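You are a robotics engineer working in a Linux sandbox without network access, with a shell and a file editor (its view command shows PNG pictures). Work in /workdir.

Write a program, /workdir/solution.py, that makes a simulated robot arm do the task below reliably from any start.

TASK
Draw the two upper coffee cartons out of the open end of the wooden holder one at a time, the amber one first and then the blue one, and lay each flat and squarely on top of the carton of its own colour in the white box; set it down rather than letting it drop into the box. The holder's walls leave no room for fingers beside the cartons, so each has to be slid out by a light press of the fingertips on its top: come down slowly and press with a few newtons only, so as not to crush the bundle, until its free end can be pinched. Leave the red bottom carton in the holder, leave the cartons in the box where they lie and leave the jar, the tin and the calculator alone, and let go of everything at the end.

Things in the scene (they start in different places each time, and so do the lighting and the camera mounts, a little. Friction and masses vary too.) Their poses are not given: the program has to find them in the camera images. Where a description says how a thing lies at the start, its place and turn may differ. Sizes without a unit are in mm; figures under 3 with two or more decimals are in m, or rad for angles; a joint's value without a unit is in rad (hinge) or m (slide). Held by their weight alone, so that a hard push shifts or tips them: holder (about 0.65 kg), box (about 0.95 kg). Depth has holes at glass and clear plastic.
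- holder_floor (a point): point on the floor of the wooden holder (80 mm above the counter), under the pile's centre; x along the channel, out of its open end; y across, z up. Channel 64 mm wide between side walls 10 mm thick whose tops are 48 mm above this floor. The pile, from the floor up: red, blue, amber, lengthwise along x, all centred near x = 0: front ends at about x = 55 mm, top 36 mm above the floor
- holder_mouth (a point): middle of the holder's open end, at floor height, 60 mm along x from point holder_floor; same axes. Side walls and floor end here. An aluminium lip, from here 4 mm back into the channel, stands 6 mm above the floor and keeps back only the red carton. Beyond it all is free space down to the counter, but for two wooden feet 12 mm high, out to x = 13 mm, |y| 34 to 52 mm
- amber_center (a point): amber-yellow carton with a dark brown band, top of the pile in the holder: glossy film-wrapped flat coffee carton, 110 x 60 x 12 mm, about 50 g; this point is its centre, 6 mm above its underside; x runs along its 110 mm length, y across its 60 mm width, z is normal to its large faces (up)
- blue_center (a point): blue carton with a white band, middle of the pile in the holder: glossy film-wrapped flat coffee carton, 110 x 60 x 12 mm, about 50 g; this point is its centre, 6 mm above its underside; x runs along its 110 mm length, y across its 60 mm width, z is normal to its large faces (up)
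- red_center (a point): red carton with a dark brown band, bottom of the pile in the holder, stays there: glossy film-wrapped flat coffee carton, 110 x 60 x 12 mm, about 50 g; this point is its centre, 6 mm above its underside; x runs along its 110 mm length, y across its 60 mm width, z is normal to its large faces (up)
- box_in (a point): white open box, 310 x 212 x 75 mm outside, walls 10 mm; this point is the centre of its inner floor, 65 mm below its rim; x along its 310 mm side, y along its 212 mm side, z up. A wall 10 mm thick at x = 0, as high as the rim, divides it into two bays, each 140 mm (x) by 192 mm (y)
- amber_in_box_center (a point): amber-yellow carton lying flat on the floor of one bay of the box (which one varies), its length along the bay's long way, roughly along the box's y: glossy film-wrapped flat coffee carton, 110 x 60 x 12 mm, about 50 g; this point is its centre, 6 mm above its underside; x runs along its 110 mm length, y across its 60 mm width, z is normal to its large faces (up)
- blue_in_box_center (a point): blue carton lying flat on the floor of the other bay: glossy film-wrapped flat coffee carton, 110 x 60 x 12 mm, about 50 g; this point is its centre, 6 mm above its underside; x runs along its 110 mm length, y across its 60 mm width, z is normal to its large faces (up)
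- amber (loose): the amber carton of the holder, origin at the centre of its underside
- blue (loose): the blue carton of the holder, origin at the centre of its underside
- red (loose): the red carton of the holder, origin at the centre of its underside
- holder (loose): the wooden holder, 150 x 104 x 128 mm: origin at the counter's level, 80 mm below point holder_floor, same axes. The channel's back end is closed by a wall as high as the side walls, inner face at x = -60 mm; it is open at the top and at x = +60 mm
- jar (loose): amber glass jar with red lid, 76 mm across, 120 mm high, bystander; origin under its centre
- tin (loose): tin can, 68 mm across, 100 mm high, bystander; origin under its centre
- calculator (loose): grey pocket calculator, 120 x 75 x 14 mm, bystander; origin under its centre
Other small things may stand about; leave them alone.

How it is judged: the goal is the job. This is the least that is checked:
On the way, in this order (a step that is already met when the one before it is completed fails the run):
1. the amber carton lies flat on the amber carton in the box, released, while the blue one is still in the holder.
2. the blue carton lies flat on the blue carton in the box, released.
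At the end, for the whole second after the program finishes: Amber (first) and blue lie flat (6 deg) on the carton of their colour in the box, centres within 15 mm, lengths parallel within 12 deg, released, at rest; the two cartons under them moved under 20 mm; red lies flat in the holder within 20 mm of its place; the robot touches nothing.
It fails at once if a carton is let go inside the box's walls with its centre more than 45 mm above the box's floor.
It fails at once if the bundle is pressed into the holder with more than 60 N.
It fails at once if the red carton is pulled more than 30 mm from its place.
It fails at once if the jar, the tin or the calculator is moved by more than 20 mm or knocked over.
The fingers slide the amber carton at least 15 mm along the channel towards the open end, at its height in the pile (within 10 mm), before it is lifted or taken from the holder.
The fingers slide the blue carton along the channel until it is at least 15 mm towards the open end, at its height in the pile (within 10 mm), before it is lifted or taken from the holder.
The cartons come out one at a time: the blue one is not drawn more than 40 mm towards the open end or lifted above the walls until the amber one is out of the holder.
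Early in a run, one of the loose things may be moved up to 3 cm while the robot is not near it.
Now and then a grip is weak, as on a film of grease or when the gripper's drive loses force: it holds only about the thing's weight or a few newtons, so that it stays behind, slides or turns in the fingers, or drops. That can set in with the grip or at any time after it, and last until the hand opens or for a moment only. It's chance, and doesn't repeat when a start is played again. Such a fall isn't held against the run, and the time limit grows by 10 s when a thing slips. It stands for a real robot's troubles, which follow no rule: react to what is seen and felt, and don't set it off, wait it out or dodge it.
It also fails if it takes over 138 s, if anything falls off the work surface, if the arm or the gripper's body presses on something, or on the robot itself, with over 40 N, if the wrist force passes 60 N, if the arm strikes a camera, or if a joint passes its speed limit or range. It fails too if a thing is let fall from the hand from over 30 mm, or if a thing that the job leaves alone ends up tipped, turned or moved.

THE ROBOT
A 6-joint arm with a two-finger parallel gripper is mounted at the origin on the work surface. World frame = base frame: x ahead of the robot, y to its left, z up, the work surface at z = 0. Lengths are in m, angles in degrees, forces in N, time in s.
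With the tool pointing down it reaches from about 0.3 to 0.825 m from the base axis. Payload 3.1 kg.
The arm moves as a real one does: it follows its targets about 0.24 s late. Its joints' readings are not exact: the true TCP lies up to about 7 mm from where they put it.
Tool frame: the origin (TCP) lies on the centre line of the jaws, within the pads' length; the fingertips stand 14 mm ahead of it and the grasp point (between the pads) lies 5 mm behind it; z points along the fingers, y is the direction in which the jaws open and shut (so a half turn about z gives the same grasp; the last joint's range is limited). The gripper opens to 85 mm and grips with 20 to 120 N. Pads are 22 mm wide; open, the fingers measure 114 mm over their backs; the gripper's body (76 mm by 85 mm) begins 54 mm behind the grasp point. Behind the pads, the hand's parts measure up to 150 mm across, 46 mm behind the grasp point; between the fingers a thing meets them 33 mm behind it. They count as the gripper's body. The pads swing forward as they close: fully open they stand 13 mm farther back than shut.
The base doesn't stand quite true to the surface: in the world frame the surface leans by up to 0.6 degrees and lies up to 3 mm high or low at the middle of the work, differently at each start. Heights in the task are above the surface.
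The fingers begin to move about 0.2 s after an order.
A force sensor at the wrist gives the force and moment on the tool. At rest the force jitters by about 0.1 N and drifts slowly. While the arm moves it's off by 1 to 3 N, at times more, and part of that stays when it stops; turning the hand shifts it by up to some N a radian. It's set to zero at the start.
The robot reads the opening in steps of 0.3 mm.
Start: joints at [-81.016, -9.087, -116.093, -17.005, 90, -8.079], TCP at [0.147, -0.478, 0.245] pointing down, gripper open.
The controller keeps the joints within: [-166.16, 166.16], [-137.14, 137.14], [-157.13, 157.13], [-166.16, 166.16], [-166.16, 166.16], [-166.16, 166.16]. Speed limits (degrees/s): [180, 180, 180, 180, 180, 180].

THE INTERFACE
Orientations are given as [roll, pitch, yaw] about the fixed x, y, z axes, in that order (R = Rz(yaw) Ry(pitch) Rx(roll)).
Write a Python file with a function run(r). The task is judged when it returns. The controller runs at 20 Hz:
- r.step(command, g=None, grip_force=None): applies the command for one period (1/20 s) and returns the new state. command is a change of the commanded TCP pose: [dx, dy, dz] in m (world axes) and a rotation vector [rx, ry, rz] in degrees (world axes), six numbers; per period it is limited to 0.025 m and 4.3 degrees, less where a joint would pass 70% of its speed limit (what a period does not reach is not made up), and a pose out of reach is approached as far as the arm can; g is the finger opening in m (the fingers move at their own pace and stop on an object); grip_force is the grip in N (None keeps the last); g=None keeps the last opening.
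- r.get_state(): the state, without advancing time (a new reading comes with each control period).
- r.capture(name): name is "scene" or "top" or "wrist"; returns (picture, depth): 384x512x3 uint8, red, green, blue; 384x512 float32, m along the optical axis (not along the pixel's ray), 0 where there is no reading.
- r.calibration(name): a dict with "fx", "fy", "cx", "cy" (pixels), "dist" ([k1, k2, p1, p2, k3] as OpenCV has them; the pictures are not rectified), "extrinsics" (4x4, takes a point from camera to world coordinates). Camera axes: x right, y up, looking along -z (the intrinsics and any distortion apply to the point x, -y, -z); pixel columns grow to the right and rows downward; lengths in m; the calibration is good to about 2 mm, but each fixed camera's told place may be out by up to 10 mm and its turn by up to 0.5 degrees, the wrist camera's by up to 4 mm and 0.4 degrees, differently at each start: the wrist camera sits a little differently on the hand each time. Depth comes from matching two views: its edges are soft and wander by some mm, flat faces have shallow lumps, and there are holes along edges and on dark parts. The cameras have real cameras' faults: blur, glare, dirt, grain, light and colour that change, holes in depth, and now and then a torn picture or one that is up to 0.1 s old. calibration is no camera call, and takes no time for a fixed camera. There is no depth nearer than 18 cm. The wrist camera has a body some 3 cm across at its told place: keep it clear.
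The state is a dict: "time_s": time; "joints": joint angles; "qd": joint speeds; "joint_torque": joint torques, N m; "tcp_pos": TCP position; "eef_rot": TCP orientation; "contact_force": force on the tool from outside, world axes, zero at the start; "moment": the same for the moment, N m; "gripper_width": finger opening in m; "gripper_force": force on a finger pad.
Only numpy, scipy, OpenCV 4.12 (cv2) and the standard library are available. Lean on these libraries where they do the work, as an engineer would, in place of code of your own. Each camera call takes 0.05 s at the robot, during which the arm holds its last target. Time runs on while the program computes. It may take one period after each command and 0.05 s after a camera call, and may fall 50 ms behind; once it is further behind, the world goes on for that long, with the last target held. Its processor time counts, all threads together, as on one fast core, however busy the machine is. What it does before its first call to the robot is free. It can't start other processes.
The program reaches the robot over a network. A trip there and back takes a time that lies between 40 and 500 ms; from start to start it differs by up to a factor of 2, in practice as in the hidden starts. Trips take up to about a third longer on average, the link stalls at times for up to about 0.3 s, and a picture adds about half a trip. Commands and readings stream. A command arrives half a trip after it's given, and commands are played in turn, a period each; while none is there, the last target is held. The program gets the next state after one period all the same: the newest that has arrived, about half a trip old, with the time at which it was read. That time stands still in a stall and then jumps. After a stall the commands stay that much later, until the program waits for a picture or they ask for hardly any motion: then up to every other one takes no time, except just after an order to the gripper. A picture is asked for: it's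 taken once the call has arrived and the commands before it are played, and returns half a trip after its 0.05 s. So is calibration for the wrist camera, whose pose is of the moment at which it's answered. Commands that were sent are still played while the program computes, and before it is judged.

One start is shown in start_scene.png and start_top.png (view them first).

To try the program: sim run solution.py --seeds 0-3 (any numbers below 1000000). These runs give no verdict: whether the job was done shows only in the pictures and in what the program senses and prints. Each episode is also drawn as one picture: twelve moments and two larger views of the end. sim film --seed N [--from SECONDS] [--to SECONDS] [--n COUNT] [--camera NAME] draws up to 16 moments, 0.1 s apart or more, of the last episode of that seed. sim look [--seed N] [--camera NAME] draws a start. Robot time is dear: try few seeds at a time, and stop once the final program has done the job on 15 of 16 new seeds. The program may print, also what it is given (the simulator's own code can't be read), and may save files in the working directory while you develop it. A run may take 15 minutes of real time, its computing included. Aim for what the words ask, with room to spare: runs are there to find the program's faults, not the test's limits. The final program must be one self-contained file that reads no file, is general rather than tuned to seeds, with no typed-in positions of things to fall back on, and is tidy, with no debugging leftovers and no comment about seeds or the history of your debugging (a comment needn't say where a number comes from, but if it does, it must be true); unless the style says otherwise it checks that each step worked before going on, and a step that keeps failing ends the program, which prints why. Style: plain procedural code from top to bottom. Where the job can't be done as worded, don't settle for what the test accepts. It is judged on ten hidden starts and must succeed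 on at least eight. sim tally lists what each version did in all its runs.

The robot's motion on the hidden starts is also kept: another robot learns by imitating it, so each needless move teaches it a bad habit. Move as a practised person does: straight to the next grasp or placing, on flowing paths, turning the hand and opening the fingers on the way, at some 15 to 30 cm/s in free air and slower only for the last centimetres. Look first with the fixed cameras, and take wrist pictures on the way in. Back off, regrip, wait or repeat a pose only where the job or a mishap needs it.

View /workdir/start_scene.png

View /workdir/start_top.png

```bash
cd /workdir; ls -la; sim --help; sim run --help; sim film --help; sim look --help; nproc; python3 -V
```

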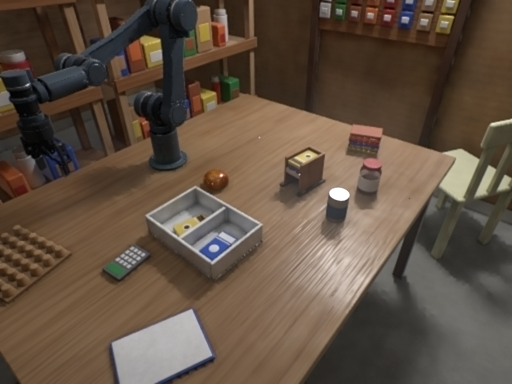

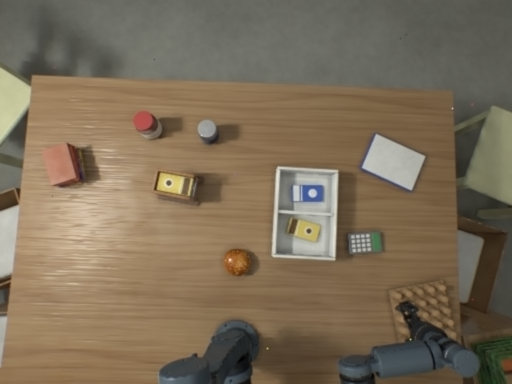

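```text
total 444
drwxr-xr-x  3 agent agent   4096 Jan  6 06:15 .
drwxr-xr-x 23 root  root    4096 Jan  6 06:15 ..
drwxr-xr-x  2 agent agent   4096 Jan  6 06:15 pics
-rw-r--r--  1 agent agent 250608 Jan  1  1970 start_scene.png
-rw-r--r--  1 agent agent 187724 Jan  1  1970 start_top.png
usage: sim [-h] {run,look,film,tally} ...

positional arguments:
  {run,look,film,tally}

options:
  -h, --help            show this help message and exit
usage: sim run [-h] [--seeds SEEDS] [--film] program

positional arguments:
  program

options:
  -h, --help     show this help message and exit
  --seeds SEEDS
  --film
usage: sim film [-h] [--seed SEED] [--from START] [--to STOP] [--n N]
                [--camera CAMERA]

options:
  -h, --help       show this help message and exit
  --seed SEED
  --from START
  --to STOP
  --n N
  --camera CAMERA
usage: sim look [-h] [--seed SEED] [--camera CAMERA]

options:
  -h, --help       show this help message and exit
  --seed SEED
  --camera CAMERA
4
Python 3.13.15
```

```bash
cd /workdir; mkdir -p data; cat > grab.py <<'E'
import numpy as np, pickle, os, time
def run(r):
    s=r.get_state(); print(s)
    out={'state':s}
    for n in ('top','scene','wrist'):
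        im,d=r.capture(n); c=r.calibration(n); out[n]=(im,d,c); print(n,c, r.get_state()['time_s'])
    k=len(os.listdir('/workdir/data'))
    pickle.dump(out,open('/workdir/data/g%02d.pkl'%k,'wb'))
E
sim run grab.py --seeds 0-7; ls data pics; sim tally
```

```text
seed 0: ran (3.09 s)
  peaks (forces smoothed over 0.04 s; joint_speed as a share of its limit): {'wrist_N': 0.03, 'joint_speed': 0.0}
  printed:
    {'time_s': 0.0, 'joints': array([ -80.96955789,   -9.082948  , -116.10577094,  -16.56337915,
             90.09349273,   -8.08011983]), 'qd': array([ 0.02813734, -0.06906082, -0.06264404, -0.11125199, -0.17342188,
           -0.01086014]), 'joint_torque': array([ 2.91608384e-03, -2.33255693e+01,  2.76916829e+01, -4.63607098e+00,
           -4.90498376e-03,  1.79488340e-02]), 'tcp_pos': array([ 0.14719305, -0.47606026,  0.24355097]), 'eef_rot': array([-179.8428559 ,    0.44174146,  -72.88920713]), 'contact_force': array([0., 0., 0.]), 'moment': array([-5.43076760e-05, -7.64126352e-04,  4.62227977e-04]), 'gripper_force': 0.0, 'gripper_width': 0.08544900000000001}
    top {'fx': 338.336, 'fy': 338.336, 'cx': 255.5, 'cy': 191.5, 'dist': array([-0.05,  0.06,  0.  ,  0.  ,  0.  ]), 'extrinsics': array([[ 0.00819165,  0.99288855, -0.1187654 ,  0.40686918],
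           [-0.99994804,  0.00741293, -0.00699713, -0.05514341],
           [-0.00606697,  0.11881654,  0.99289769,  1.2420191 ],
           [ 0.        ,  0.        ,  0.        ,  1.        ]])} 0.3417
    scene {'fx': 351.8186666666667, 'fy': 351.8186666666667, 'cx': 255.5, 'cy': 191.5, 'dist': array([-0.05,  0.06,  0.  ,  0.  ,  0.  ]), 'extrinsics': array([[ 0.78518466, -0.37364153,  0.4938391 ,  1.10781715],
           [ 0.61921335,  0.46375175, -0.63364749, -0.78765089],
           [ 0.00773828,  0.80332205,  0.59549458,  0.78600471],
           [ 0.        ,  0.        ,  0.        ,  1.        ]])} 0.825
    wrist {'fx': 185.12975288303127, 'fy': 185.23729818780888, 'cx': 257.53070840197694, 'cy': 194.39739703459637, 'dist': array([0., 0., 0., 0., 0.]), 'extrinsics': array([[-0.95545121,  0.27925988,  0.09553478,  0.15045537],
           [-0.29514053, -0.90152603, -0.31645362, -0.56422267],
           [-0.00224571, -0.33055218,  0.94378505,  0.37190292],
           [ 0.        ,  0.        ,  0.        ,  1.        ]])} 1.65
seed 1: ran (2.98 s)
  peaks (forces smoothed over 0.04 s; joint_speed as a share of its limit): {'wrist_N': 0.02, 'joint_speed': 0.0}
  printed:
    {'time_s': 0.0, 'joints': array([ -81.13075929,   -9.08231273, -116.10674104,  -16.56378983,
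             90.04230871,   -8.07837175]), 'qd': array([-0.06845728, -0.00781699, -0.04377677,  0.00306883,  0.1818656 ,
            0.12694424]), 'joint_torque': array([  0.17465264, -23.50685804,  27.6860727 ,  -4.62808381,
             0.05320272,   0.04192554]), 'tcp_pos': array([ 0.14565962, -0.47649883,  0.24353749]), 'eef_rot': array([-179.89337746,    0.45012183,  -73.05213879]), 'contact_force': array([0., 0., 0.]), 'moment': array([0.00885666, 0.0059041 , 0.00333729]), 'gripper_force': 0.0, 'gripper_width': 0.08544900000000001}
    top {'fx': 338.336, 'fy': 338.336, 'cx': 255.5, 'cy': 191.5, 'dist': array([-0.05,  0.06,  0.  ,  0.  ,  0.  ]), 'extrinsics': array([[ 0.01460774,  0.9932502 , -0.11506803,  0.41115285],
           [-0.99961331,  0.01722983,  0.02182572, -0.02537754],
           [ 0.023661  ,  0.11470471,  0.99311781,  1.21908008],
           [ 0.        ,  0.        ,  0.        ,  1.        ]])} 0.3083
    scene {'fx': 351.8186666666667, 'fy': 351.8186666666667, 'cx': 255.5, 'cy': 191.5, 'dist': array([-0.05,  0.06,  0.  ,  0.  ,  0.  ]), 'extrinsics': array([[ 0.80387732, -0.35674929,  0.47593192,  1.10003686],
           [ 0.59443894,  0.50955236, -0.62209222, -0.76091923],
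           [-0.02058128,  0.7829983 ,  0.62168326,  0.77985139],
           [ 0.        ,  0.        ,  0.        ,  1.        ]])} 0.8083
    wrist {'fx': 185.12975288303127, 'fy': 185.23729818780888, 'cx': 257.53070840197694, 'cy': 194.39739703459637, 'dist': array([0., 0., 0., 0., 0.]), 'extrinsics': array([[-0.95628301,  0.27641737,  0.09547897,  0.14877517],
           [-0.29243967, -0.90235608, -0.31659524, -0.56465841],
           [-0.0013564 , -0.33067649,  0.9437432 ,  0.37190871],
           [ 0.        ,  0.        ,  0.        ,  1.        ]])} 1.5417
seed 2: ran (3.69 s)
  peaks (forces smoothed over 0.04 s; joint_speed as a share of its limit): {'wrist_N': 0.06, 'joint_speed': 0.0}
  printed:
    {'time_s': 0.0, 'joints': array([ -80.92977379,   -9.08062445, -116.47615082,  -16.57463521,
             90.10604438,   -8.077827  ]), 'qd': array([-0.06683033, -0.12323431,  0.09980414,  0.07292379,  0.10850959,
           -0.13956836]), 'joint_torque': array([-3.50174289e-02, -2.33579195e+01,  1.82730889e+01, -4.47313165e+00,
           -2.78561215e-03, -3.25319737e-02]), 'tcp_pos': array([ 0.14724526, -0.47391094,  0.24004451]), 'eef_rot': array([-179.7796506 ,    0.79784474,  -72.85117225]), 'contact_force': array([0., 0., 0.]), 'moment': array([-0.00013596,  0.00128668,  0.00097028]), 'gripper_force': 0.0, 'gripper_width': 0.08544900000000001}
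    top {'fx': 338.336, 'fy': 338.336, 'cx': 255.5, 'cy': 191.5, 'dist': array([-0.05,  0.06,  0.  ,  0.  ,  0.  ]), 'extrinsics': array([[ 0.00180209,  0.99274934, -0.12018942,  0.40023202],
           [-0.99925013, -0.00286094, -0.0386135 , -0.06510447],
           [-0.03867739,  0.12016888,  0.99199975,  1.22282368],
           [ 0.        ,  0.        ,  0.        ,  1.        ]])} 0.45
    scene {'fx': 351.8186666666667, 'fy': 351.8186666666667, 'cx': 255.5, 'cy': 191.5, 'dist': array([-0.05,  0.06,  0.  ,  0.  ,  0.  ]), 'extrinsics': array([[ 0.79861627, -0.37036223,  0.47438788,  1.07755007],
           [ 0.60150653,  0.46492451, -0.64964228, -0.75918599],
           [ 0.02004841,  0.80416231,  0.59407158,  0.77351758],
           [ 0.        ,  0.        ,  0.        ,  1.        ]])} 1.0833
    wrist {'fx': 185.12975288303127, 'fy': 185.23729818780888, 'cx': 257.53070840197694, 'cy': 194.39739703459637, 'dist': array([0., 0., 0., 0., 0.]), 'extrinsics': array([[-0.95526487,  0.2795669 ,  0.09649543,  0.15063173],
           [-0.29573229, -0.89919973, -0.32246282, -0.56283466],
           [-0.00338127, -0.33657421,  0.94165087,  0.36771688],
           [ 0.        ,  0.        ,  0.        ,  1.        ]])} 2.1667
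seed 3: ran (2.92 s)
  peaks (forces smoothed over 0.04 s; joint_speed as a share of its limit): {'wrist_N': 0.03, 'joint_speed': 0.0}
  printed:
    {'time_s': 0.0, 'joints': array([ -80.86282118,   -9.08047886, -116.47744607,  -16.57403691,
             90.15403851,   -8.07873037]), 'qd': array([-0.04288874,  0.02688343,  0.00933235,  0.11835155, -0.03699842,
           -0.08358021]), 'joint_torque': array([-1.58901210e-01, -2.35612651e+01,  1.82645854e+01, -4.42862564e+00,
            1.15570993e-02, -6.57787241e-03]), 'tcp_pos': array([ 0.14797811, -0.4736999 ,  0.24002923]), 'eef_rot': array([-179.73183396,    0.79311543,  -72.78334098]), 'contact_force': array([0., 0., 0.]), 'moment': array([-0.00697236,  0.00109206,  0.0053152 ]), 'gripper_force': 0.0, 'gripper_width': 0.08544900000000001}
    top {'fx': 338.336, 'fy': 338.336, 'cx': 255.5, 'cy': 191.5, 'dist': array([-0.05,  0.06,  0.  ,  0.  ,  0.  ]), 'extrinsics': array([[ 0.01509946,  0.99595511, -0.08857436,  0.41838336],
           [-0.99987126,  0.01455888, -0.00674604, -0.06349231],
           [-0.00542921,  0.08866482,  0.99604672,  1.25228109],
           [ 0.        ,  0.        ,  0.        ,  1.        ]])} 0.3083
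    scene {'fx': 351.8186666666667, 'fy': 351.8186666666667, 'cx': 255.5, 'cy': 191.5, 'dist': array([-0.05,  0.06,  0.  ,  0.  ,  0.  ]), 'extrinsics': array([[ 0.78833261, -0.3776802 ,  0.48568443,  1.08949031],
           [ 0.61521231,  0.47524541, -0.62901161, -0.75535345],
           [ 0.00674594,  0.7946694 ,  0.60700497,  0.78016616],
           [ 0.        ,  0.        ,  0.        ,  1.        ]])} 0.7417
    wrist {'fx': 185.12975288303127, 'fy': 185.23729818780888, 'cx': 257.53070840197694, 'cy': 194.39739703459637, 'dist': array([0., 0., 0., 0., 0.]), 'extrinsics': array([[-0.95491288,  0.28089433,  0.09612369,  0.15137163],
           [-0.2968566 , -0.89881809, -0.32249372, -0.56263751],
           [-0.00418895, -0.33648836,  0.94167831,  0.36770284],
           [ 0.        ,  0.        ,  0.        ,  1.        ]])} 1.4833
seed 4: ran (3.46 s)
  peaks (forces smoothed over 0.04 s; joint_speed as a share of its limit): {'wrist_N': 0.02, 'joint_speed': 0.0}
  printed:
    {'time_s': 0.0, 'joints': array([ -81.12133788,   -9.08228469, -116.10648164,  -16.56254964,
             90.05650405,   -8.07876317]), 'qd': array([-0.05637333,  0.01176522,  0.0264565 , -0.11540644, -0.08291313,
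            0.04337902]), 'joint_torque': array([ 1.31248711e-01, -2.36220715e+01,  2.76413828e+01, -4.61903832e+00,
           -3.48064041e-02, -2.47040837e-02]), 'tcp_pos': array([ 0.14579095, -0.47646326,  0.24353531]), 'eef_rot': array([-179.87917816,    0.44912499,  -73.0423288 ]), 'contact_force': array([0., 0., 0.]), 'moment': array([ 0.00123684, -0.0023133 ,  0.01082513]), 'gripper_force': 0.0, 'gripper_width': 0.08544900000000001}
    top {'fx': 338.336, 'fy': 338.336, 'cx': 255.5, 'cy': 191.5, 'dist': array([-0.05,  0.06,  0.  ,  0.  ,  0.  ]), 'extrinsics': array([[-0.0298467 ,  0.99321689, -0.11238052,  0.42587268],
           [-0.99955229, -0.02989342,  0.00126969, -0.05360947],
           [-0.00209837,  0.1123681 ,  0.99366443,  1.243841  ],
           [ 0.        ,  0.        ,  0.        ,  1.        ]])} 0.4167
    scene {'fx': 351.8186666666667, 'fy': 351.8186666666667, 'cx': 255.5, 'cy': 191.5, 'dist': array([-0.05,  0.06,  0.  ,  0.  ,  0.  ]), 'extrinsics': array([[ 0.75727712, -0.3797709 ,  0.53132423,  1.1248685 ],
           [ 0.65306972,  0.43336621, -0.62104241, -0.76230066],
           [ 0.00559587,  0.81729297,  0.57619518,  0.77766451],
           [ 0.        ,  0.        ,  0.        ,  1.        ]])} 0.975
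    wrist {'fx': 185.12975288303127, 'fy': 185.23729818780888, 'cx': 257.53070840197694, 'cy': 194.39739703459637, 'dist': array([0., 0., 0., 0., 0.]), 'extrinsics': array([[-0.95623566,  0.27664262,  0.09530071,  0.14888727],
           [-0.29259324, -0.90229789, -0.3166192 , -0.56463001],
           [-0.00160073, -0.33064692,  0.94375317,  0.37190511],
           [ 0.        ,  0.        ,  0.        ,  1.        ]])} 1.9583
seed 5: ran (3.43 s)
  peaks (forces smoothed over 0.04 s; joint_speed as a share of its limit): {'wrist_N': 1.31, 'joint_speed': 0.01}
  printed:
    {'time_s': 0.0, 'joints': array([ -80.83457677,   -8.78594079, -116.46752513,  -16.57974107,
             90.09135309,   -8.07962336]), 'qd': array([ 2.59371946e-01,  1.62832035e+00, -1.37814381e+00,  6.98851346e-01,
            7.82837306e-02, -1.07226441e-03]), 'joint_torque': array([ -0.02447544, -13.96479632,  18.21073769,  -4.45517929,
            -0.05372947,   0.02095975]), 'tcp_pos': array([ 0.14799196, -0.4737664 ,  0.23761788]), 'eef_rot': array([-179.75467273,    1.0780652 ,  -72.75352375]), 'contact_force': array([0., 0., 0.]), 'moment': array([-0.01041801, -0.00366413, -0.0008888 ]), 'gripper_force': 0.0, 'gripper_width': 0.08544900000000001}
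    top {'fx': 338.336, 'fy': 338.336, 'cx': 255.5, 'cy': 191.5, 'dist': array([-0.05,  0.06,  0.  ,  0.  ,  0.  ]), 'extrinsics': array([[-0.00959019,  0.99388083, -0.11004055,  0.40721375],
           [-0.99995021, -0.00983531, -0.00168493, -0.05902535],
           [-0.0027569 ,  0.11001892,  0.99392567,  1.2480333 ],
           [ 0.        ,  0.        ,  0.        ,  1.        ]])} 0.4
    scene {'fx': 351.8186666666667, 'fy': 351.8186666666667, 'cx': 255.5, 'cy': 191.5, 'dist': array([-0.05,  0.06,  0.  ,  0.  ,  0.  ]), 'extrinsics': array([[ 7.81172525e-01, -3.70453523e-01,  5.02527287e-01,
             1.12190395e+00],
           [ 6.24314855e-01,  4.62665358e-01, -6.29421741e-01,
            -7.66239688e-01],
           [ 6.69533897e-04,  8.05422221e-01,  5.92701103e-01,
             7.75298586e-01],
           [ 0.00000000e+00,  0.00000000e+00,  0.00000000e+00,
             1.00000000e+00]])} 0.975
    wrist {'fx': 185.12975288303127, 'fy': 185.23729818780888, 'cx': 257.53070840197694, 'cy': 194.39739703459637, 'dist': array([0., 0., 0., 0., 0.]), 'extrinsics': array([[-0.95469414,  0.28091697,  0.09820771,  0.15180928],
           [-0.29756356, -0.89683363, -0.32733068, -0.56324918],
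           [-0.00387676, -0.34172372,  0.93979246,  0.36454722],
           [ 0.        ,  0.        ,  0.        ,  1.        ]])} 1.9583
seed 6: ran (3.67 s)
  peaks (forces smoothed over 0.04 s; joint_speed as a share of its limit): {'wrist_N': 0.04, 'joint_speed': 0.0}
  printed:
    {'time_s': 0.0, 'joints': array([ -81.13303919,   -9.08147322, -116.476194  ,  -16.57511699,
             90.05892104,   -8.07791586]), 'qd': array([-0.01639222,  0.07996727, -0.04549772, -0.07935325, -0.02677459,
            0.03033616]), 'joint_torque': array([ 1.06504955e-01, -2.35003152e+01,  1.82522467e+01, -4.40999208e+00,
            4.93979595e-02,  2.01250409e-02]), 'tcp_pos': array([ 0.14538573, -0.47445954,  0.24005284]), 'eef_rot': array([-179.82648576,    0.80319152,  -73.05432854]), 'contact_force': array([0., 0., 0.]), 'moment': array([ 0.00128857, -0.0069719 ,  0.00480738]), 'gripper_force': 0.0, 'gripper_width': 0.08544900000000001}
    top {'fx': 338.336, 'fy': 338.336, 'cx': 255.5, 'cy': 191.5, 'dist': array([-0.05,  0.06,  0.  ,  0.  ,  0.  ]), 'extrinsics': array([[ 0.02004872,  0.99105547, -0.13193599,  0.40571605],
           [-0.99970573,  0.02167403,  0.01089427, -0.04452318],
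           [ 0.01365641,  0.13167875,  0.99119837,  1.22197691],
           [ 0.        ,  0.        ,  0.        ,  1.        ]])} 0.4417
    scene {'fx': 351.8186666666667, 'fy': 351.8186666666667, 'cx': 255.5, 'cy': 191.5, 'dist': array([-0.05,  0.06,  0.  ,  0.  ,  0.  ]), 'extrinsics': array([[ 0.7630257 , -0.3976038 ,  0.50961063,  1.1163151 ],
           [ 0.6462813 ,  0.45637704, -0.61158849, -0.75331114],
           [ 0.01059531,  0.79600956,  0.60519131,  0.78906729],
           [ 0.        ,  0.        ,  0.        ,  1.        ]])} 0.95
    wrist {'fx': 185.12975288303127, 'fy': 185.23729818780888, 'cx': 257.53070840197694, 'cy': 194.39739703459637, 'dist': array([0., 0., 0., 0., 0.]), 'extrinsics': array([[-0.95629333,  0.27615777,  0.09612465,  0.14858621],
           [-0.29239771, -0.90021266, -0.32267747, -0.56336747],
           [-0.00257726, -0.33668094,  0.94161526,  0.36773226],
           [ 0.        ,  0.        ,  0.        ,  1.        ]])} 2.1583
seed 7: ran (3.49 s)
  peaks (forces smoothed over 0.04 s; joint_speed as a share of its limit): {'wrist_N': 0.05, 'joint_speed': 0.0}
  printed:
    {'time_s': 0.0, 'joints': array([ -80.88346949,   -9.08051207, -116.47690305,  -16.57580471,
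             90.12054338,   -8.07940107]), 'qd': array([-0.03618636, -0.0445797 , -0.01579089,  0.02840993,  0.14095377,
           -0.10446514]), 'joint_torque': array([ -0.09556215, -23.32730143,  18.24311076,  -4.37378036,
            -0.04023142,  -0.06275569]), 'tcp_pos': array([ 0.14768284, -0.47378325,  0.24004068]), 'eef_rot': array([-179.76531657,    0.79549907,  -72.80330243]), 'contact_force': array([0., 0., 0.]), 'moment': array([ 0.00821586, -0.0028637 , -0.00758573]), 'gripper_force': 0.0, 'gripper_width': 0.08544900000000001}
    top {'fx': 338.336, 'fy': 338.336, 'cx': 255.5, 'cy': 191.5, 'dist': array([-0.05,  0.06,  0.  ,  0.  ,  0.  ]), 'extrinsics': array([[ 0.03160392,  0.98910454, -0.14378249,  0.37916791],
           [-0.9992861 ,  0.02828925, -0.02504012, -0.05892624],
           [-0.0206998 ,  0.14447121,  0.98929247,  1.2281539 ],
           [ 0.        ,  0.        ,  0.        ,  1.        ]])} 0.4083
    scene {'fx': 351.8186666666667, 'fy': 351.8186666666667, 'cx': 255.5, 'cy': 191.5, 'dist': array([-0.05,  0.06,  0.  ,  0.  ,  0.  ]), 'extrinsics': array([[ 0.81493366, -0.33505503,  0.47288609,  1.0782071 ],
           [ 0.57931648,  0.49431074, -0.64811211, -0.77967984],
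           [-0.01659946,  0.80211908,  0.59693336,  0.75820848],
           [ 0.        ,  0.        ,  0.        ,  1.        ]])} 1.025
    wrist {'fx': 185.12975288303127, 'fy': 185.23729818780888, 'cx': 257.53070840197694, 'cy': 194.39739703459637, 'dist': array([0., 0., 0., 0., 0.]), 'extrinsics': array([[-0.95501799,  0.28039294,  0.0965424 ,  0.15111626],
           [-0.29652578, -0.89895172, -0.3224256 , -0.56270017],
           [-0.00361891, -0.33654956,  0.9416588 ,  0.36771548],
           [ 0.        ,  0.        ,  0.        ,  1.        ]])} 2.0167
8 run
data:
g00.pkl
g01.pkl
g02.pkl
g03.pkl
g04.pkl
g05.pkl
g06.pkl
g07.pkl

pics:
version 1, grab.py: 8 runs, on seeds 0-7; peak wrist force 1 N, highest fall 0 mm, largest shift of a thing to be left alone 0 mm
The program as it stands hasn't run.
```

```bash
cd /workdir; cat > view.py <<'E'
import pickle,numpy as np,cv2
T=[];S=[]
for k in range(8):
    o=pickle.load(open('data/g%02d.pkl'%k,'rb'))
    T.append(o['top'][0]);S.append(o['scene'][0])
def grid(L,n): return np.vstack([np.hstack(L[i:i+n]) for i in range(0,len(L),n)])
cv2.imwrite('t.png',grid(T,4)[...,::-1]);cv2.imwrite('s.png',grid(S,4)[...,::-1])
o=pickle.load(open('data/g00.pkl','rb'))
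L=[]
for n in ('top','scene','wrist'):
    im,d,c=o[n]; L.append(im[...,::-1]); 
for n in ('top','scene','wrist'):
    im,d,c=o[n]; lo,hi={'top':(1.05,1.35),'scene':(.7,1.6),'wrist':(.15,.6)}[n]
    v=cv2.applyColorMap(np.clip((d-lo)/(hi-lo)*255,0,255).astype('u1'),cv2.COLORMAP_TURBO);v[d==0]=0;L.append(v)
cv2.imwrite('d.png',grid(L,3))
E
python3 view.py
```

View /workdir/t.png

View /workdir/s.png

View /workdir/d.png

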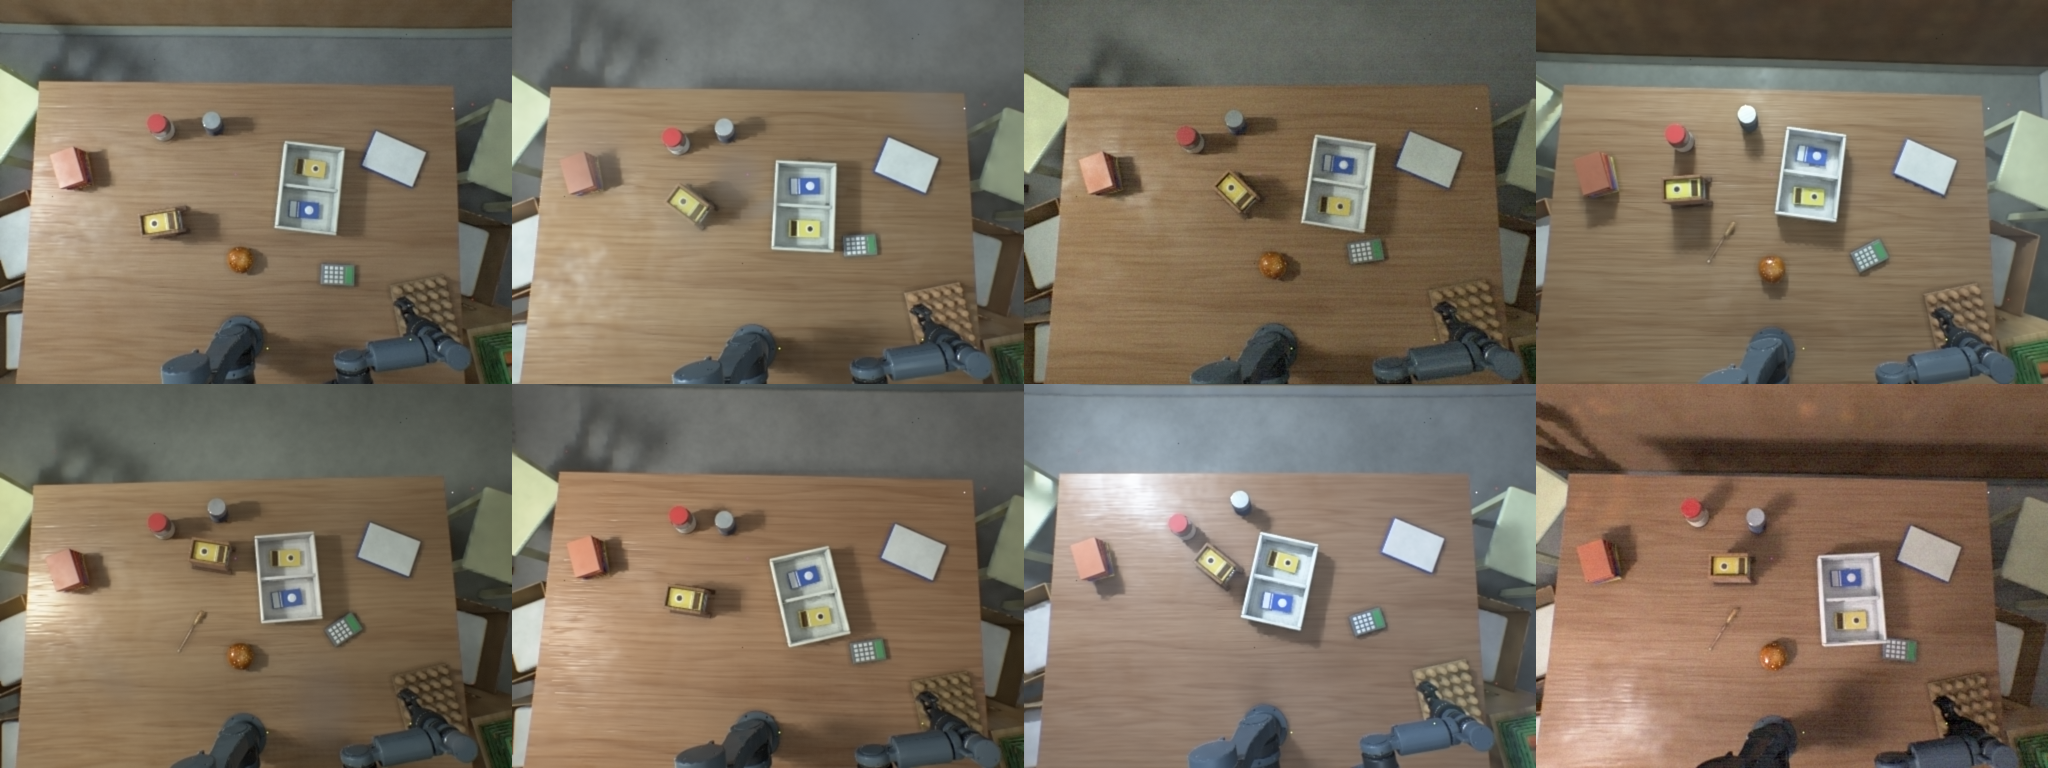

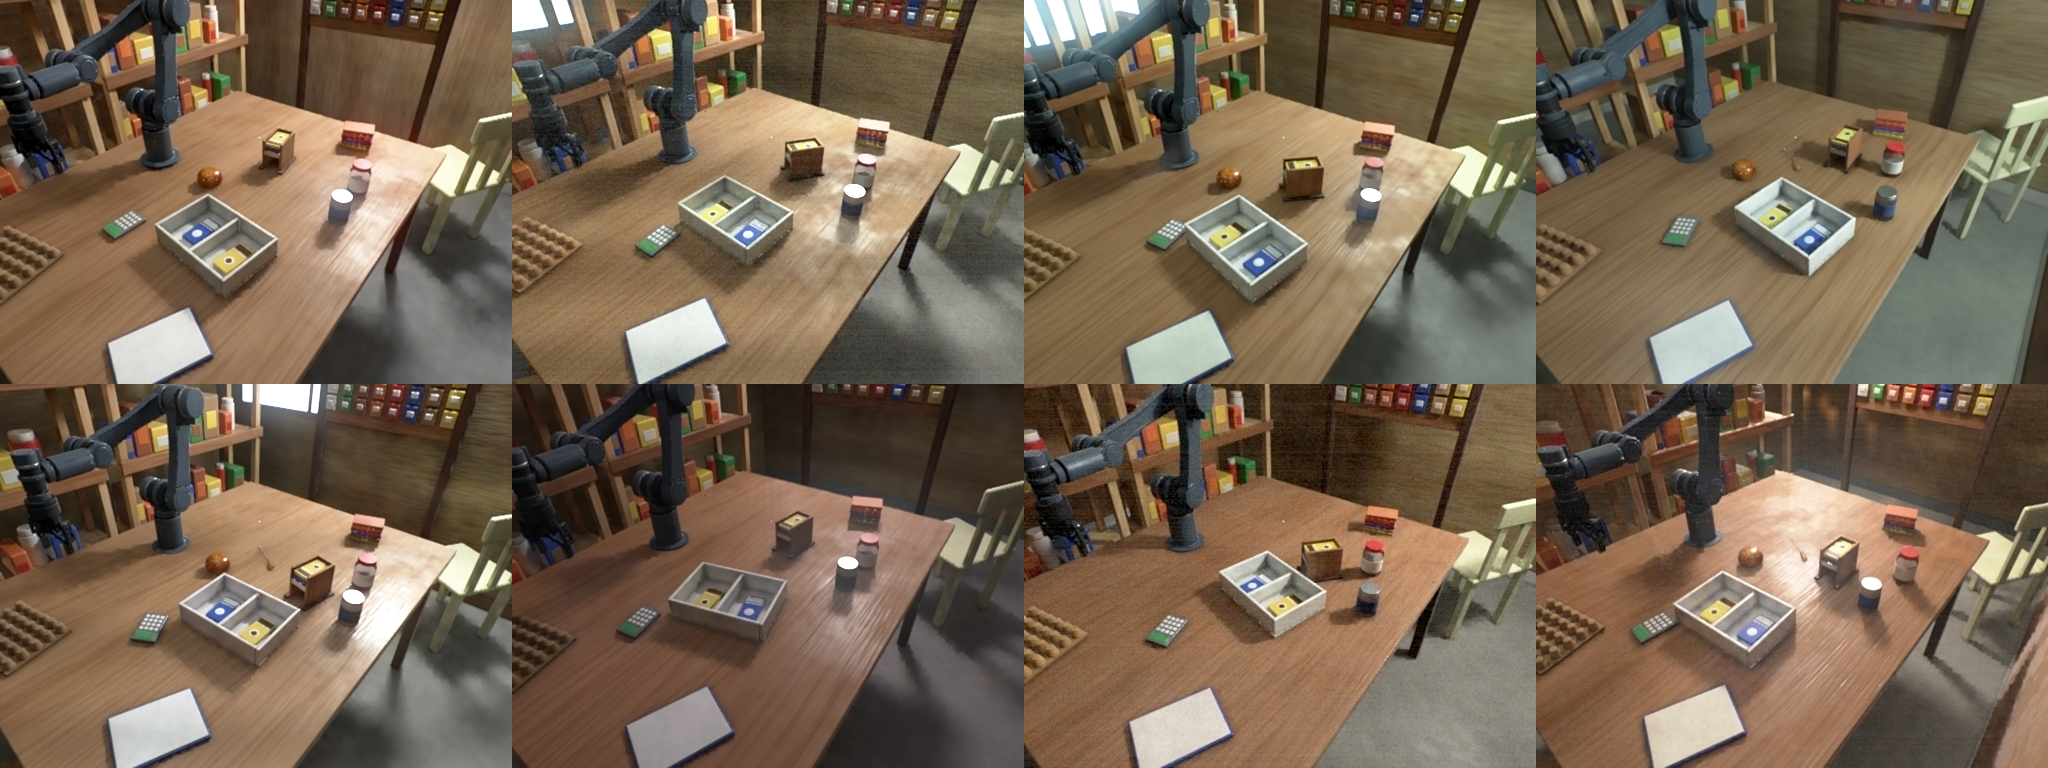

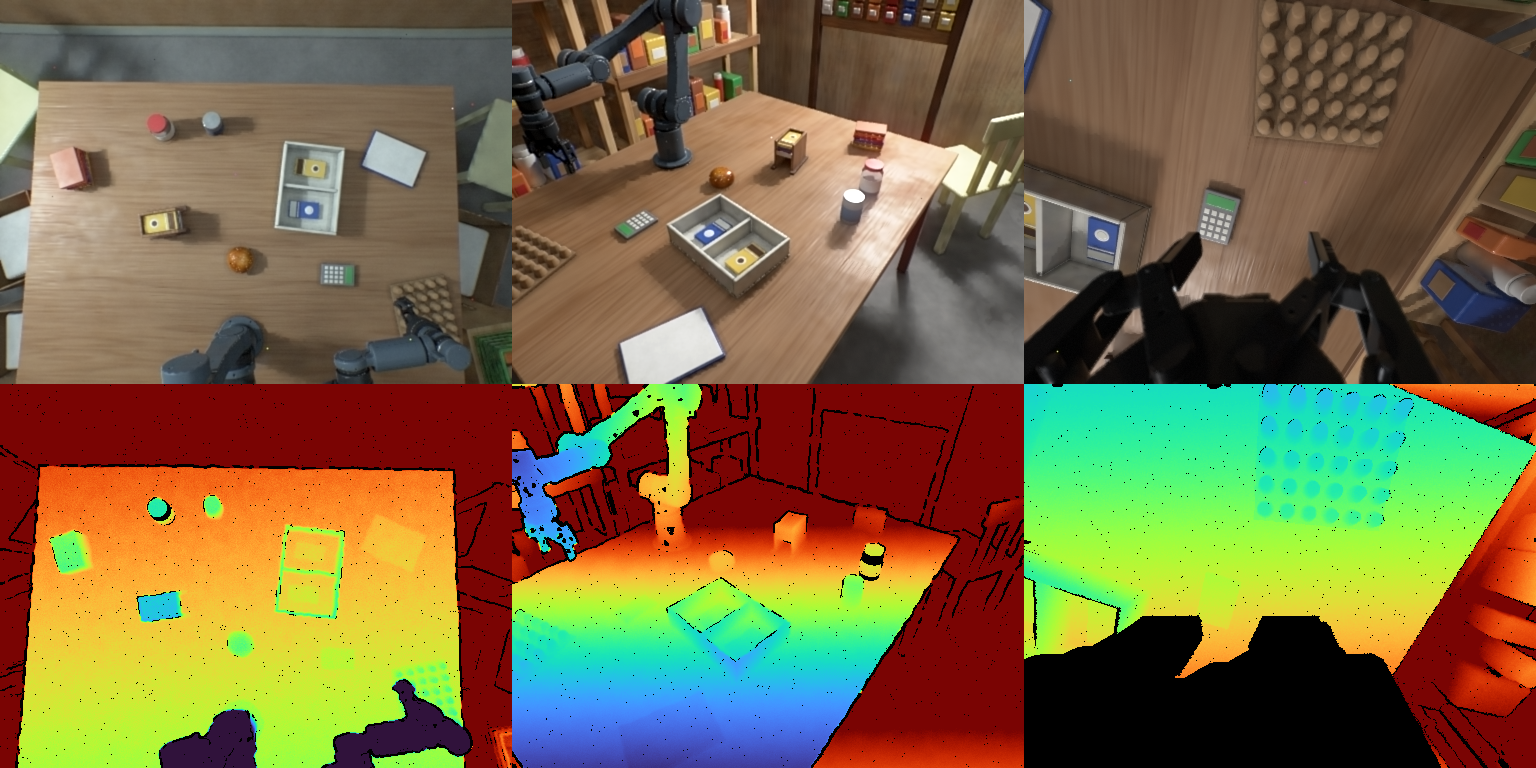

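```bash
cd /workdir; cat > view2.py <<'E'
import pickle,numpy as np,cv2
from scipy.spatial.transform import Rotation as Rot
def cloud(d,c):
    K=np.array([[c['fx'],0,c['cx']],[0,c['fy'],c['cy']],[0,0,1]])
    v,u=np.mgrid[:384,:512]
    n=cv2.undistortPoints(np.stack([u,v],-1).reshape(-1,1,2).astype('f4'),K,c['dist']).reshape(384,512,2)
    P=np.dstack([n[...,0]*d,-n[...,1]*d,-d]);E=c['extrinsics']
    return P@E[:3,:3].T+E[:3,3]
L=[];M=[]
for k in range(8):
    o=pickle.load(open('data/g%02d.pkl'%k,'rb'))
    im,d,c=o['top'];P=cloud(d,c)
    m=(d>0)&(abs(P[...,2])<.03)&(P[...,0]>.2)&(P[...,0]<.8)&(abs(P[...,1])<.6)
    for t in (.03,.01,.005):
        A=np.c_[P[m][:,:2],np.ones(m.sum())];p=np.linalg.lstsq(A,P[m][:,2],rcond=None)[0]
        h=P[...,2]-P[...,:2]@p[:2]-p[2]; m&=abs(h)<t
    s=o['state'];T=np.eye(4);T[:3,:3]=Rot.from_euler('xyz',s['eef_rot'],degrees=True).as_matrix();T[:3,3]=s['tcp_pos']
    X=np.linalg.inv(T)@o['wrist'][2]['extrinsics']
    print(p.round(4),h[m].std(),X[:3,3].round(4),Rot.from_matrix(X[:3,:3]).as_euler('xyz',degrees=True).round(2))
    v=cv2.applyColorMap(np.clip((h+.01)/.15*255,0,255).astype('u1'),cv2.COLORMAP_TURBO);v[d==0]=0
    if k in(0,2,6,7):
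      L.append(np.hstack([cv2.resize(x[100:270,120:370],None,fx=3,fy=3,interpolation=cv2.INTER_NEAREST) for x in (im[...,::-1],v)]))
cv2.imwrite('d.png',np.vstack(L))
E
python3 view2.py
```

View /workdir/d.png

```text
[ 0.0089 -0.0066 -0.0003] 0.002342498870108969 [ 0.0842  0.0225 -0.129 ] [1.6113e+02 3.0000e-02 8.9940e+01]
[-0.0024  0.0034  0.0105] 0.0023138580295234052 [ 0.0842  0.0225 -0.1291] [1.6114e+02 3.0000e-02 8.9940e+01]
[0.0063 0.0066 0.0045] 0.0023547990024813 [ 0.0842  0.0225 -0.1289] [1.6113e+02 3.0000e-02 8.9940e+01]
[-0.0053  0.0046 -0.004 ] 0.0023481961883082218 [ 0.0842  0.0225 -0.1291] [1.6114e+02 3.0000e-02 8.9940e+01]
[-0.006  -0.0019 -0.0042] 0.002359519870294427 [ 0.0842  0.0225 -0.1291] [1.6114e+02 3.0000e-02 8.9940e+01]
[ 0.0114  0.0048 -0.0053] 0.0023240318767159683 [ 0.0842  0.0225 -0.1289] [1.6113e+02 3.0000e-02 8.9940e+01]
[ 0.0014  0.0071 -0.0076] 0.00233859417399277 [ 0.0842  0.0223 -0.1286] [1.611e+02 2.000e-02 8.993e+01]
[-0.0038 -0.0064  0.0064] 0.0023390202251100307 [ 0.0842  0.0225 -0.1289] [1.6113e+02 3.0000e-02 8.9940e+01]
```

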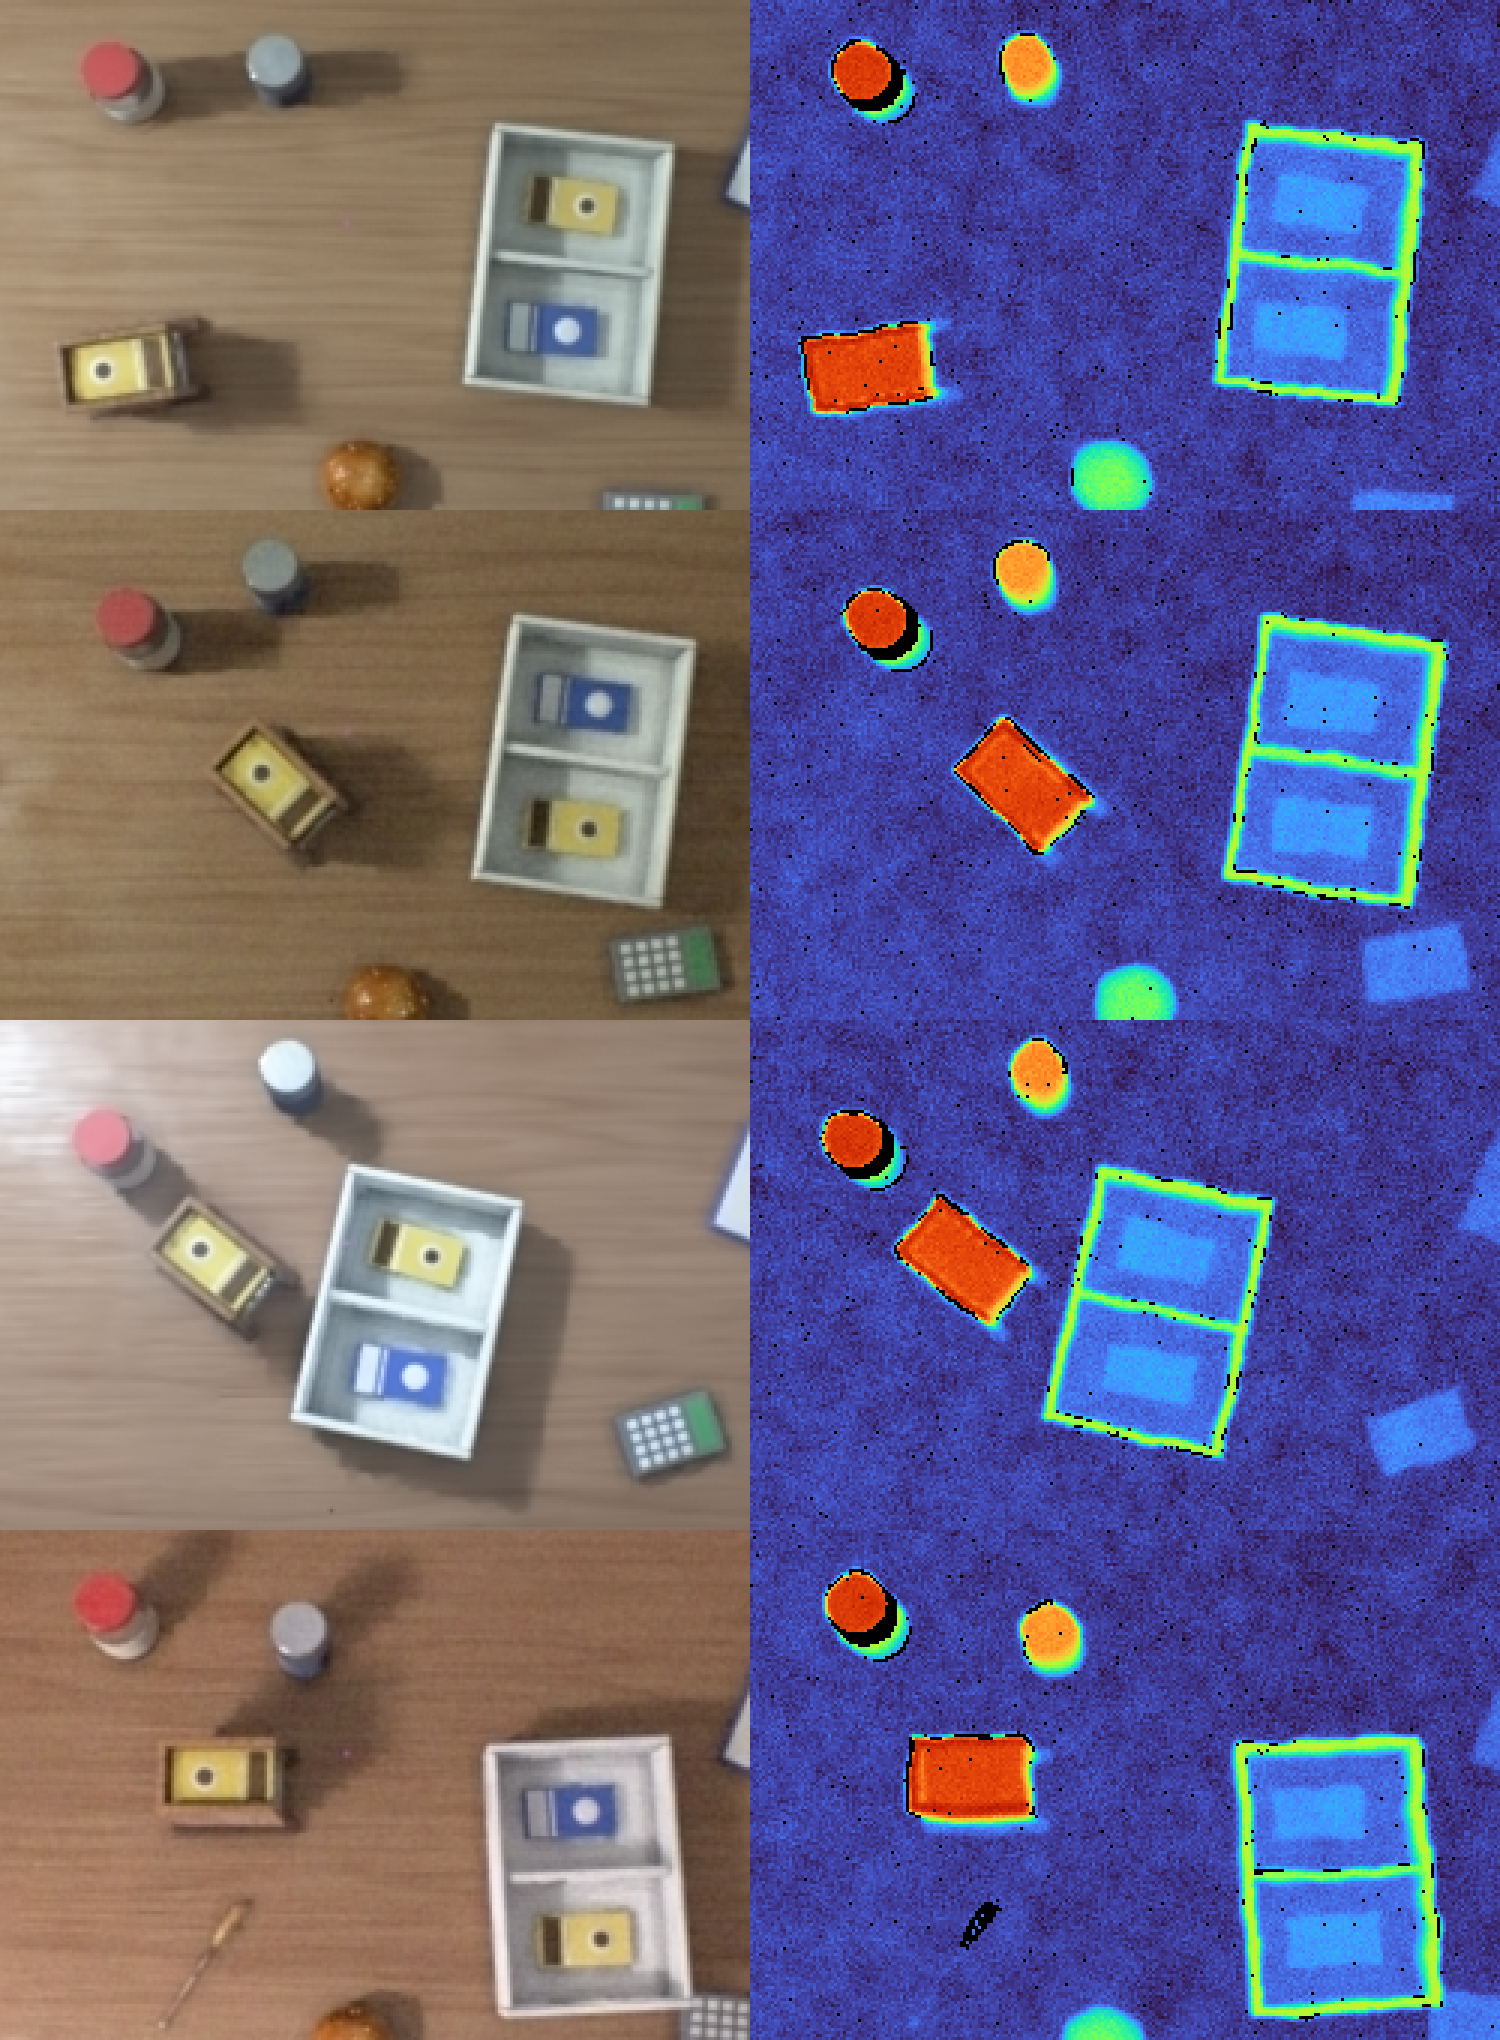

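```bash
cd /workdir; cat > ex1.py <<'E'
import pickle,numpy as np,cv2,os
from scipy.spatial.transform import Rotation as Rot
def cloud(d,c):
    K=np.array([[c['fx'],0,c['cx']],[0,c['fy'],c['cy']],[0,0,1]])
    v,u=np.mgrid[:384,:512]
    n=cv2.undistortPoints(np.stack([u,v],-1).reshape(-1,1,2).astype('f4'),K,c['dist']).reshape(384,512,2)
    P=np.dstack([n[...,0]*d,-n[...,1]*d,-d]);E=c['extrinsics']
    return P@E[:3,:3].T+E[:3,3]
def run(r):
    LOG=[];PICS=[]
    im,d=r.capture('top');c=r.calibration('top');P=cloud(d,c);PICS.append(('top',im,d,c,r.get_state()))
    m=(d>0)&(abs(P[...,2])<.03)&(P[...,0]>.2)&(P[...,0]<.8)&(abs(P[...,1])<.6)
    for t in (.03,.01,.005):
        A=np.c_[P[m][:,:2],np.ones(m.sum())];p=np.linalg.lstsq(A,P[m][:,2],rcond=None)[0]
        h=P[...,2]-P[...,:2]@p[:2]-p[2]; m&=abs(h)<t
    E=c['extrinsics'][:3,3]
    hsv=cv2.cvtColor(im,cv2.COLOR_RGB2HSV)
    yel=(hsv[...,0]>20)&(hsv[...,0]<38)&(hsv[...,1]>80)&(hsv[...,2]>120)
    n,lab=cv2.connectedComponents(((h>.105)&(h<.14)&(d>0)).astype('u1'))
    k=max(range(1,n),key=lambda i:(yel&(lab==i)).sum())
    (cx,cy),(a,b),an=cv2.minAreaRect((P[lab==k][:,:2]*1000).astype('f4'))
    if a<b: an+=90
    an=np.radians(an); ex=np.array([np.cos(an),np.sin(an),0])
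    if ex[1]>0: ex=-ex
    H=np.array([cx,cy,0])/1000+ex*.005; yaw=np.degrees(np.arctan2(-ex[1],-ex[0])); print(H,yaw,a,b)
    yb=yel&(h>.012)&(h<.035)&(abs(P[...,1]+.2)<.25)&(P[...,0]>.3)&(P[...,0]<.8)
    B=np.median(P[yb],0);B[2]=0;print(B)
    S=dict(p=np.array([.147,-.478,.245]),yaw=-72.94,s=r.get_state(),tag='')
    def step(dp,dy=0,g=None,f=None):
        S['s']=r.step([*dp,0,0,dy],g,f);S['p']=S['p']+dp;S['yaw']+=dy;LOG.append((S['tag'],S['p'].copy(),S['yaw'],S['s']));return S['s']
    def move(p,yaw,T,g=None):
        n=int(T*20);p0=S['p'].copy();y0=S['yaw']
        for i in range(1,n+1):
            u=i/n;u=u*u*(3-2*u)
            step(p0+(p-p0)*u-S['p'],y0+(yaw-y0)*u-S['yaw'],g)
    def wait(n,g=None,f=None):
        for i in range(n): step(np.zeros(3),0,g,f)
    def pic(t):
        im,d=r.capture('wrist');s=r.get_state();c=r.calibration('wrist');PICS.append((t,im,d,c,s))
    Z=np.array([0,0,1.])
    pic('start')
    S['tag']='fly';move(B+Z*.25,20,2.5,0.0);wait(10);pic('box')
    move(H-ex*.02+Z*.22,yaw,2.5);wait(12);pic('h22')
    move(H-ex*.02+Z*.16,yaw,1);wait(12);pic('h16')
    S['tag']='down';f0=S['s']['contact_force'].copy()
    for i in range(300):
        s=step(-Z*.0003)
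        if s['contact_force'][2]-f0[2]>3: break
    S['tag']='hold';wait(20);pic('press')
    S['tag']='slide'
    for i in range(42): step(ex*.001)
    S['tag']='hold2';wait(15);pic('slid');zc=S['s']['tcp_pos'][2]
    S['tag']='up';move(S['p']+Z*.03,yaw,.7);move(H+ex*.082+Z*S['p'][2],yaw,1,.085);wait(12);pic('above')
    S['tag']='dn2';move(H+ex*.082+Z*(zc-.010-.0056),yaw,1);wait(12);pic('around')
    S['tag']='grip';wait(25,0.04,40);pic('grip')
    S['tag']='pull';move(S['p']+ex*.08+Z*.004,yaw,1.5);move(S['p']+Z*.05,yaw,1);wait(10);pic('out')
    move(B+ex*.04+Z*.12,yaw,2);wait(10);pic('overbox')
    move(B+ex*.04+Z*.09,yaw,1);wait(10);pic('overbox2')
    k=len(os.listdir('/workdir/data'))
    pickle.dump((LOG,PICS),open('/workdir/data/e%02d.pkl'%k,'wb'))
E
sim run ex1.py --seeds 0-1; ls data pics
```

```text
seed 0: ran (40.82 s, 0.05 s of it while the program computed)
  peaks (forces smoothed over 0.04 s; joint_speed as a share of its limit): {'wrist_N': 18.29, 'joint_speed': 0.18}
  printed:
    [0.49589344 0.2208026  0.        ] 55.07297897338868 131.73977661132812 84.42949676513672
    [ 0.4217605  -0.18864659  0.        ]
seed 1: ran (41.14 s, 0.11 s of it while the program computed)
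  peaks (forces smoothed over 0.04 s; joint_speed as a share of its limit): {'wrist_N': 20.39, 'joint_speed': 0.22}
  printed:
    [0.54346407 0.31103771 0.        ] 93.84920573234558 84.54200744628906 135.39849853515625
    [ 0.53500072 -0.12211186  0.        ]
seed 0 drawn, picture: /workdir/pics/film_10_0.png
seed 1 drawn, picture: /workdir/pics/film_10_1.png
2 run
data:
e08.pkl
e09.pkl
g00.pkl
g01.pkl
g02.pkl
g03.pkl
g04.pkl
g05.pkl
g06.pkl
g07.pkl

pics:
film_10_0.png
film_10_1.png
```

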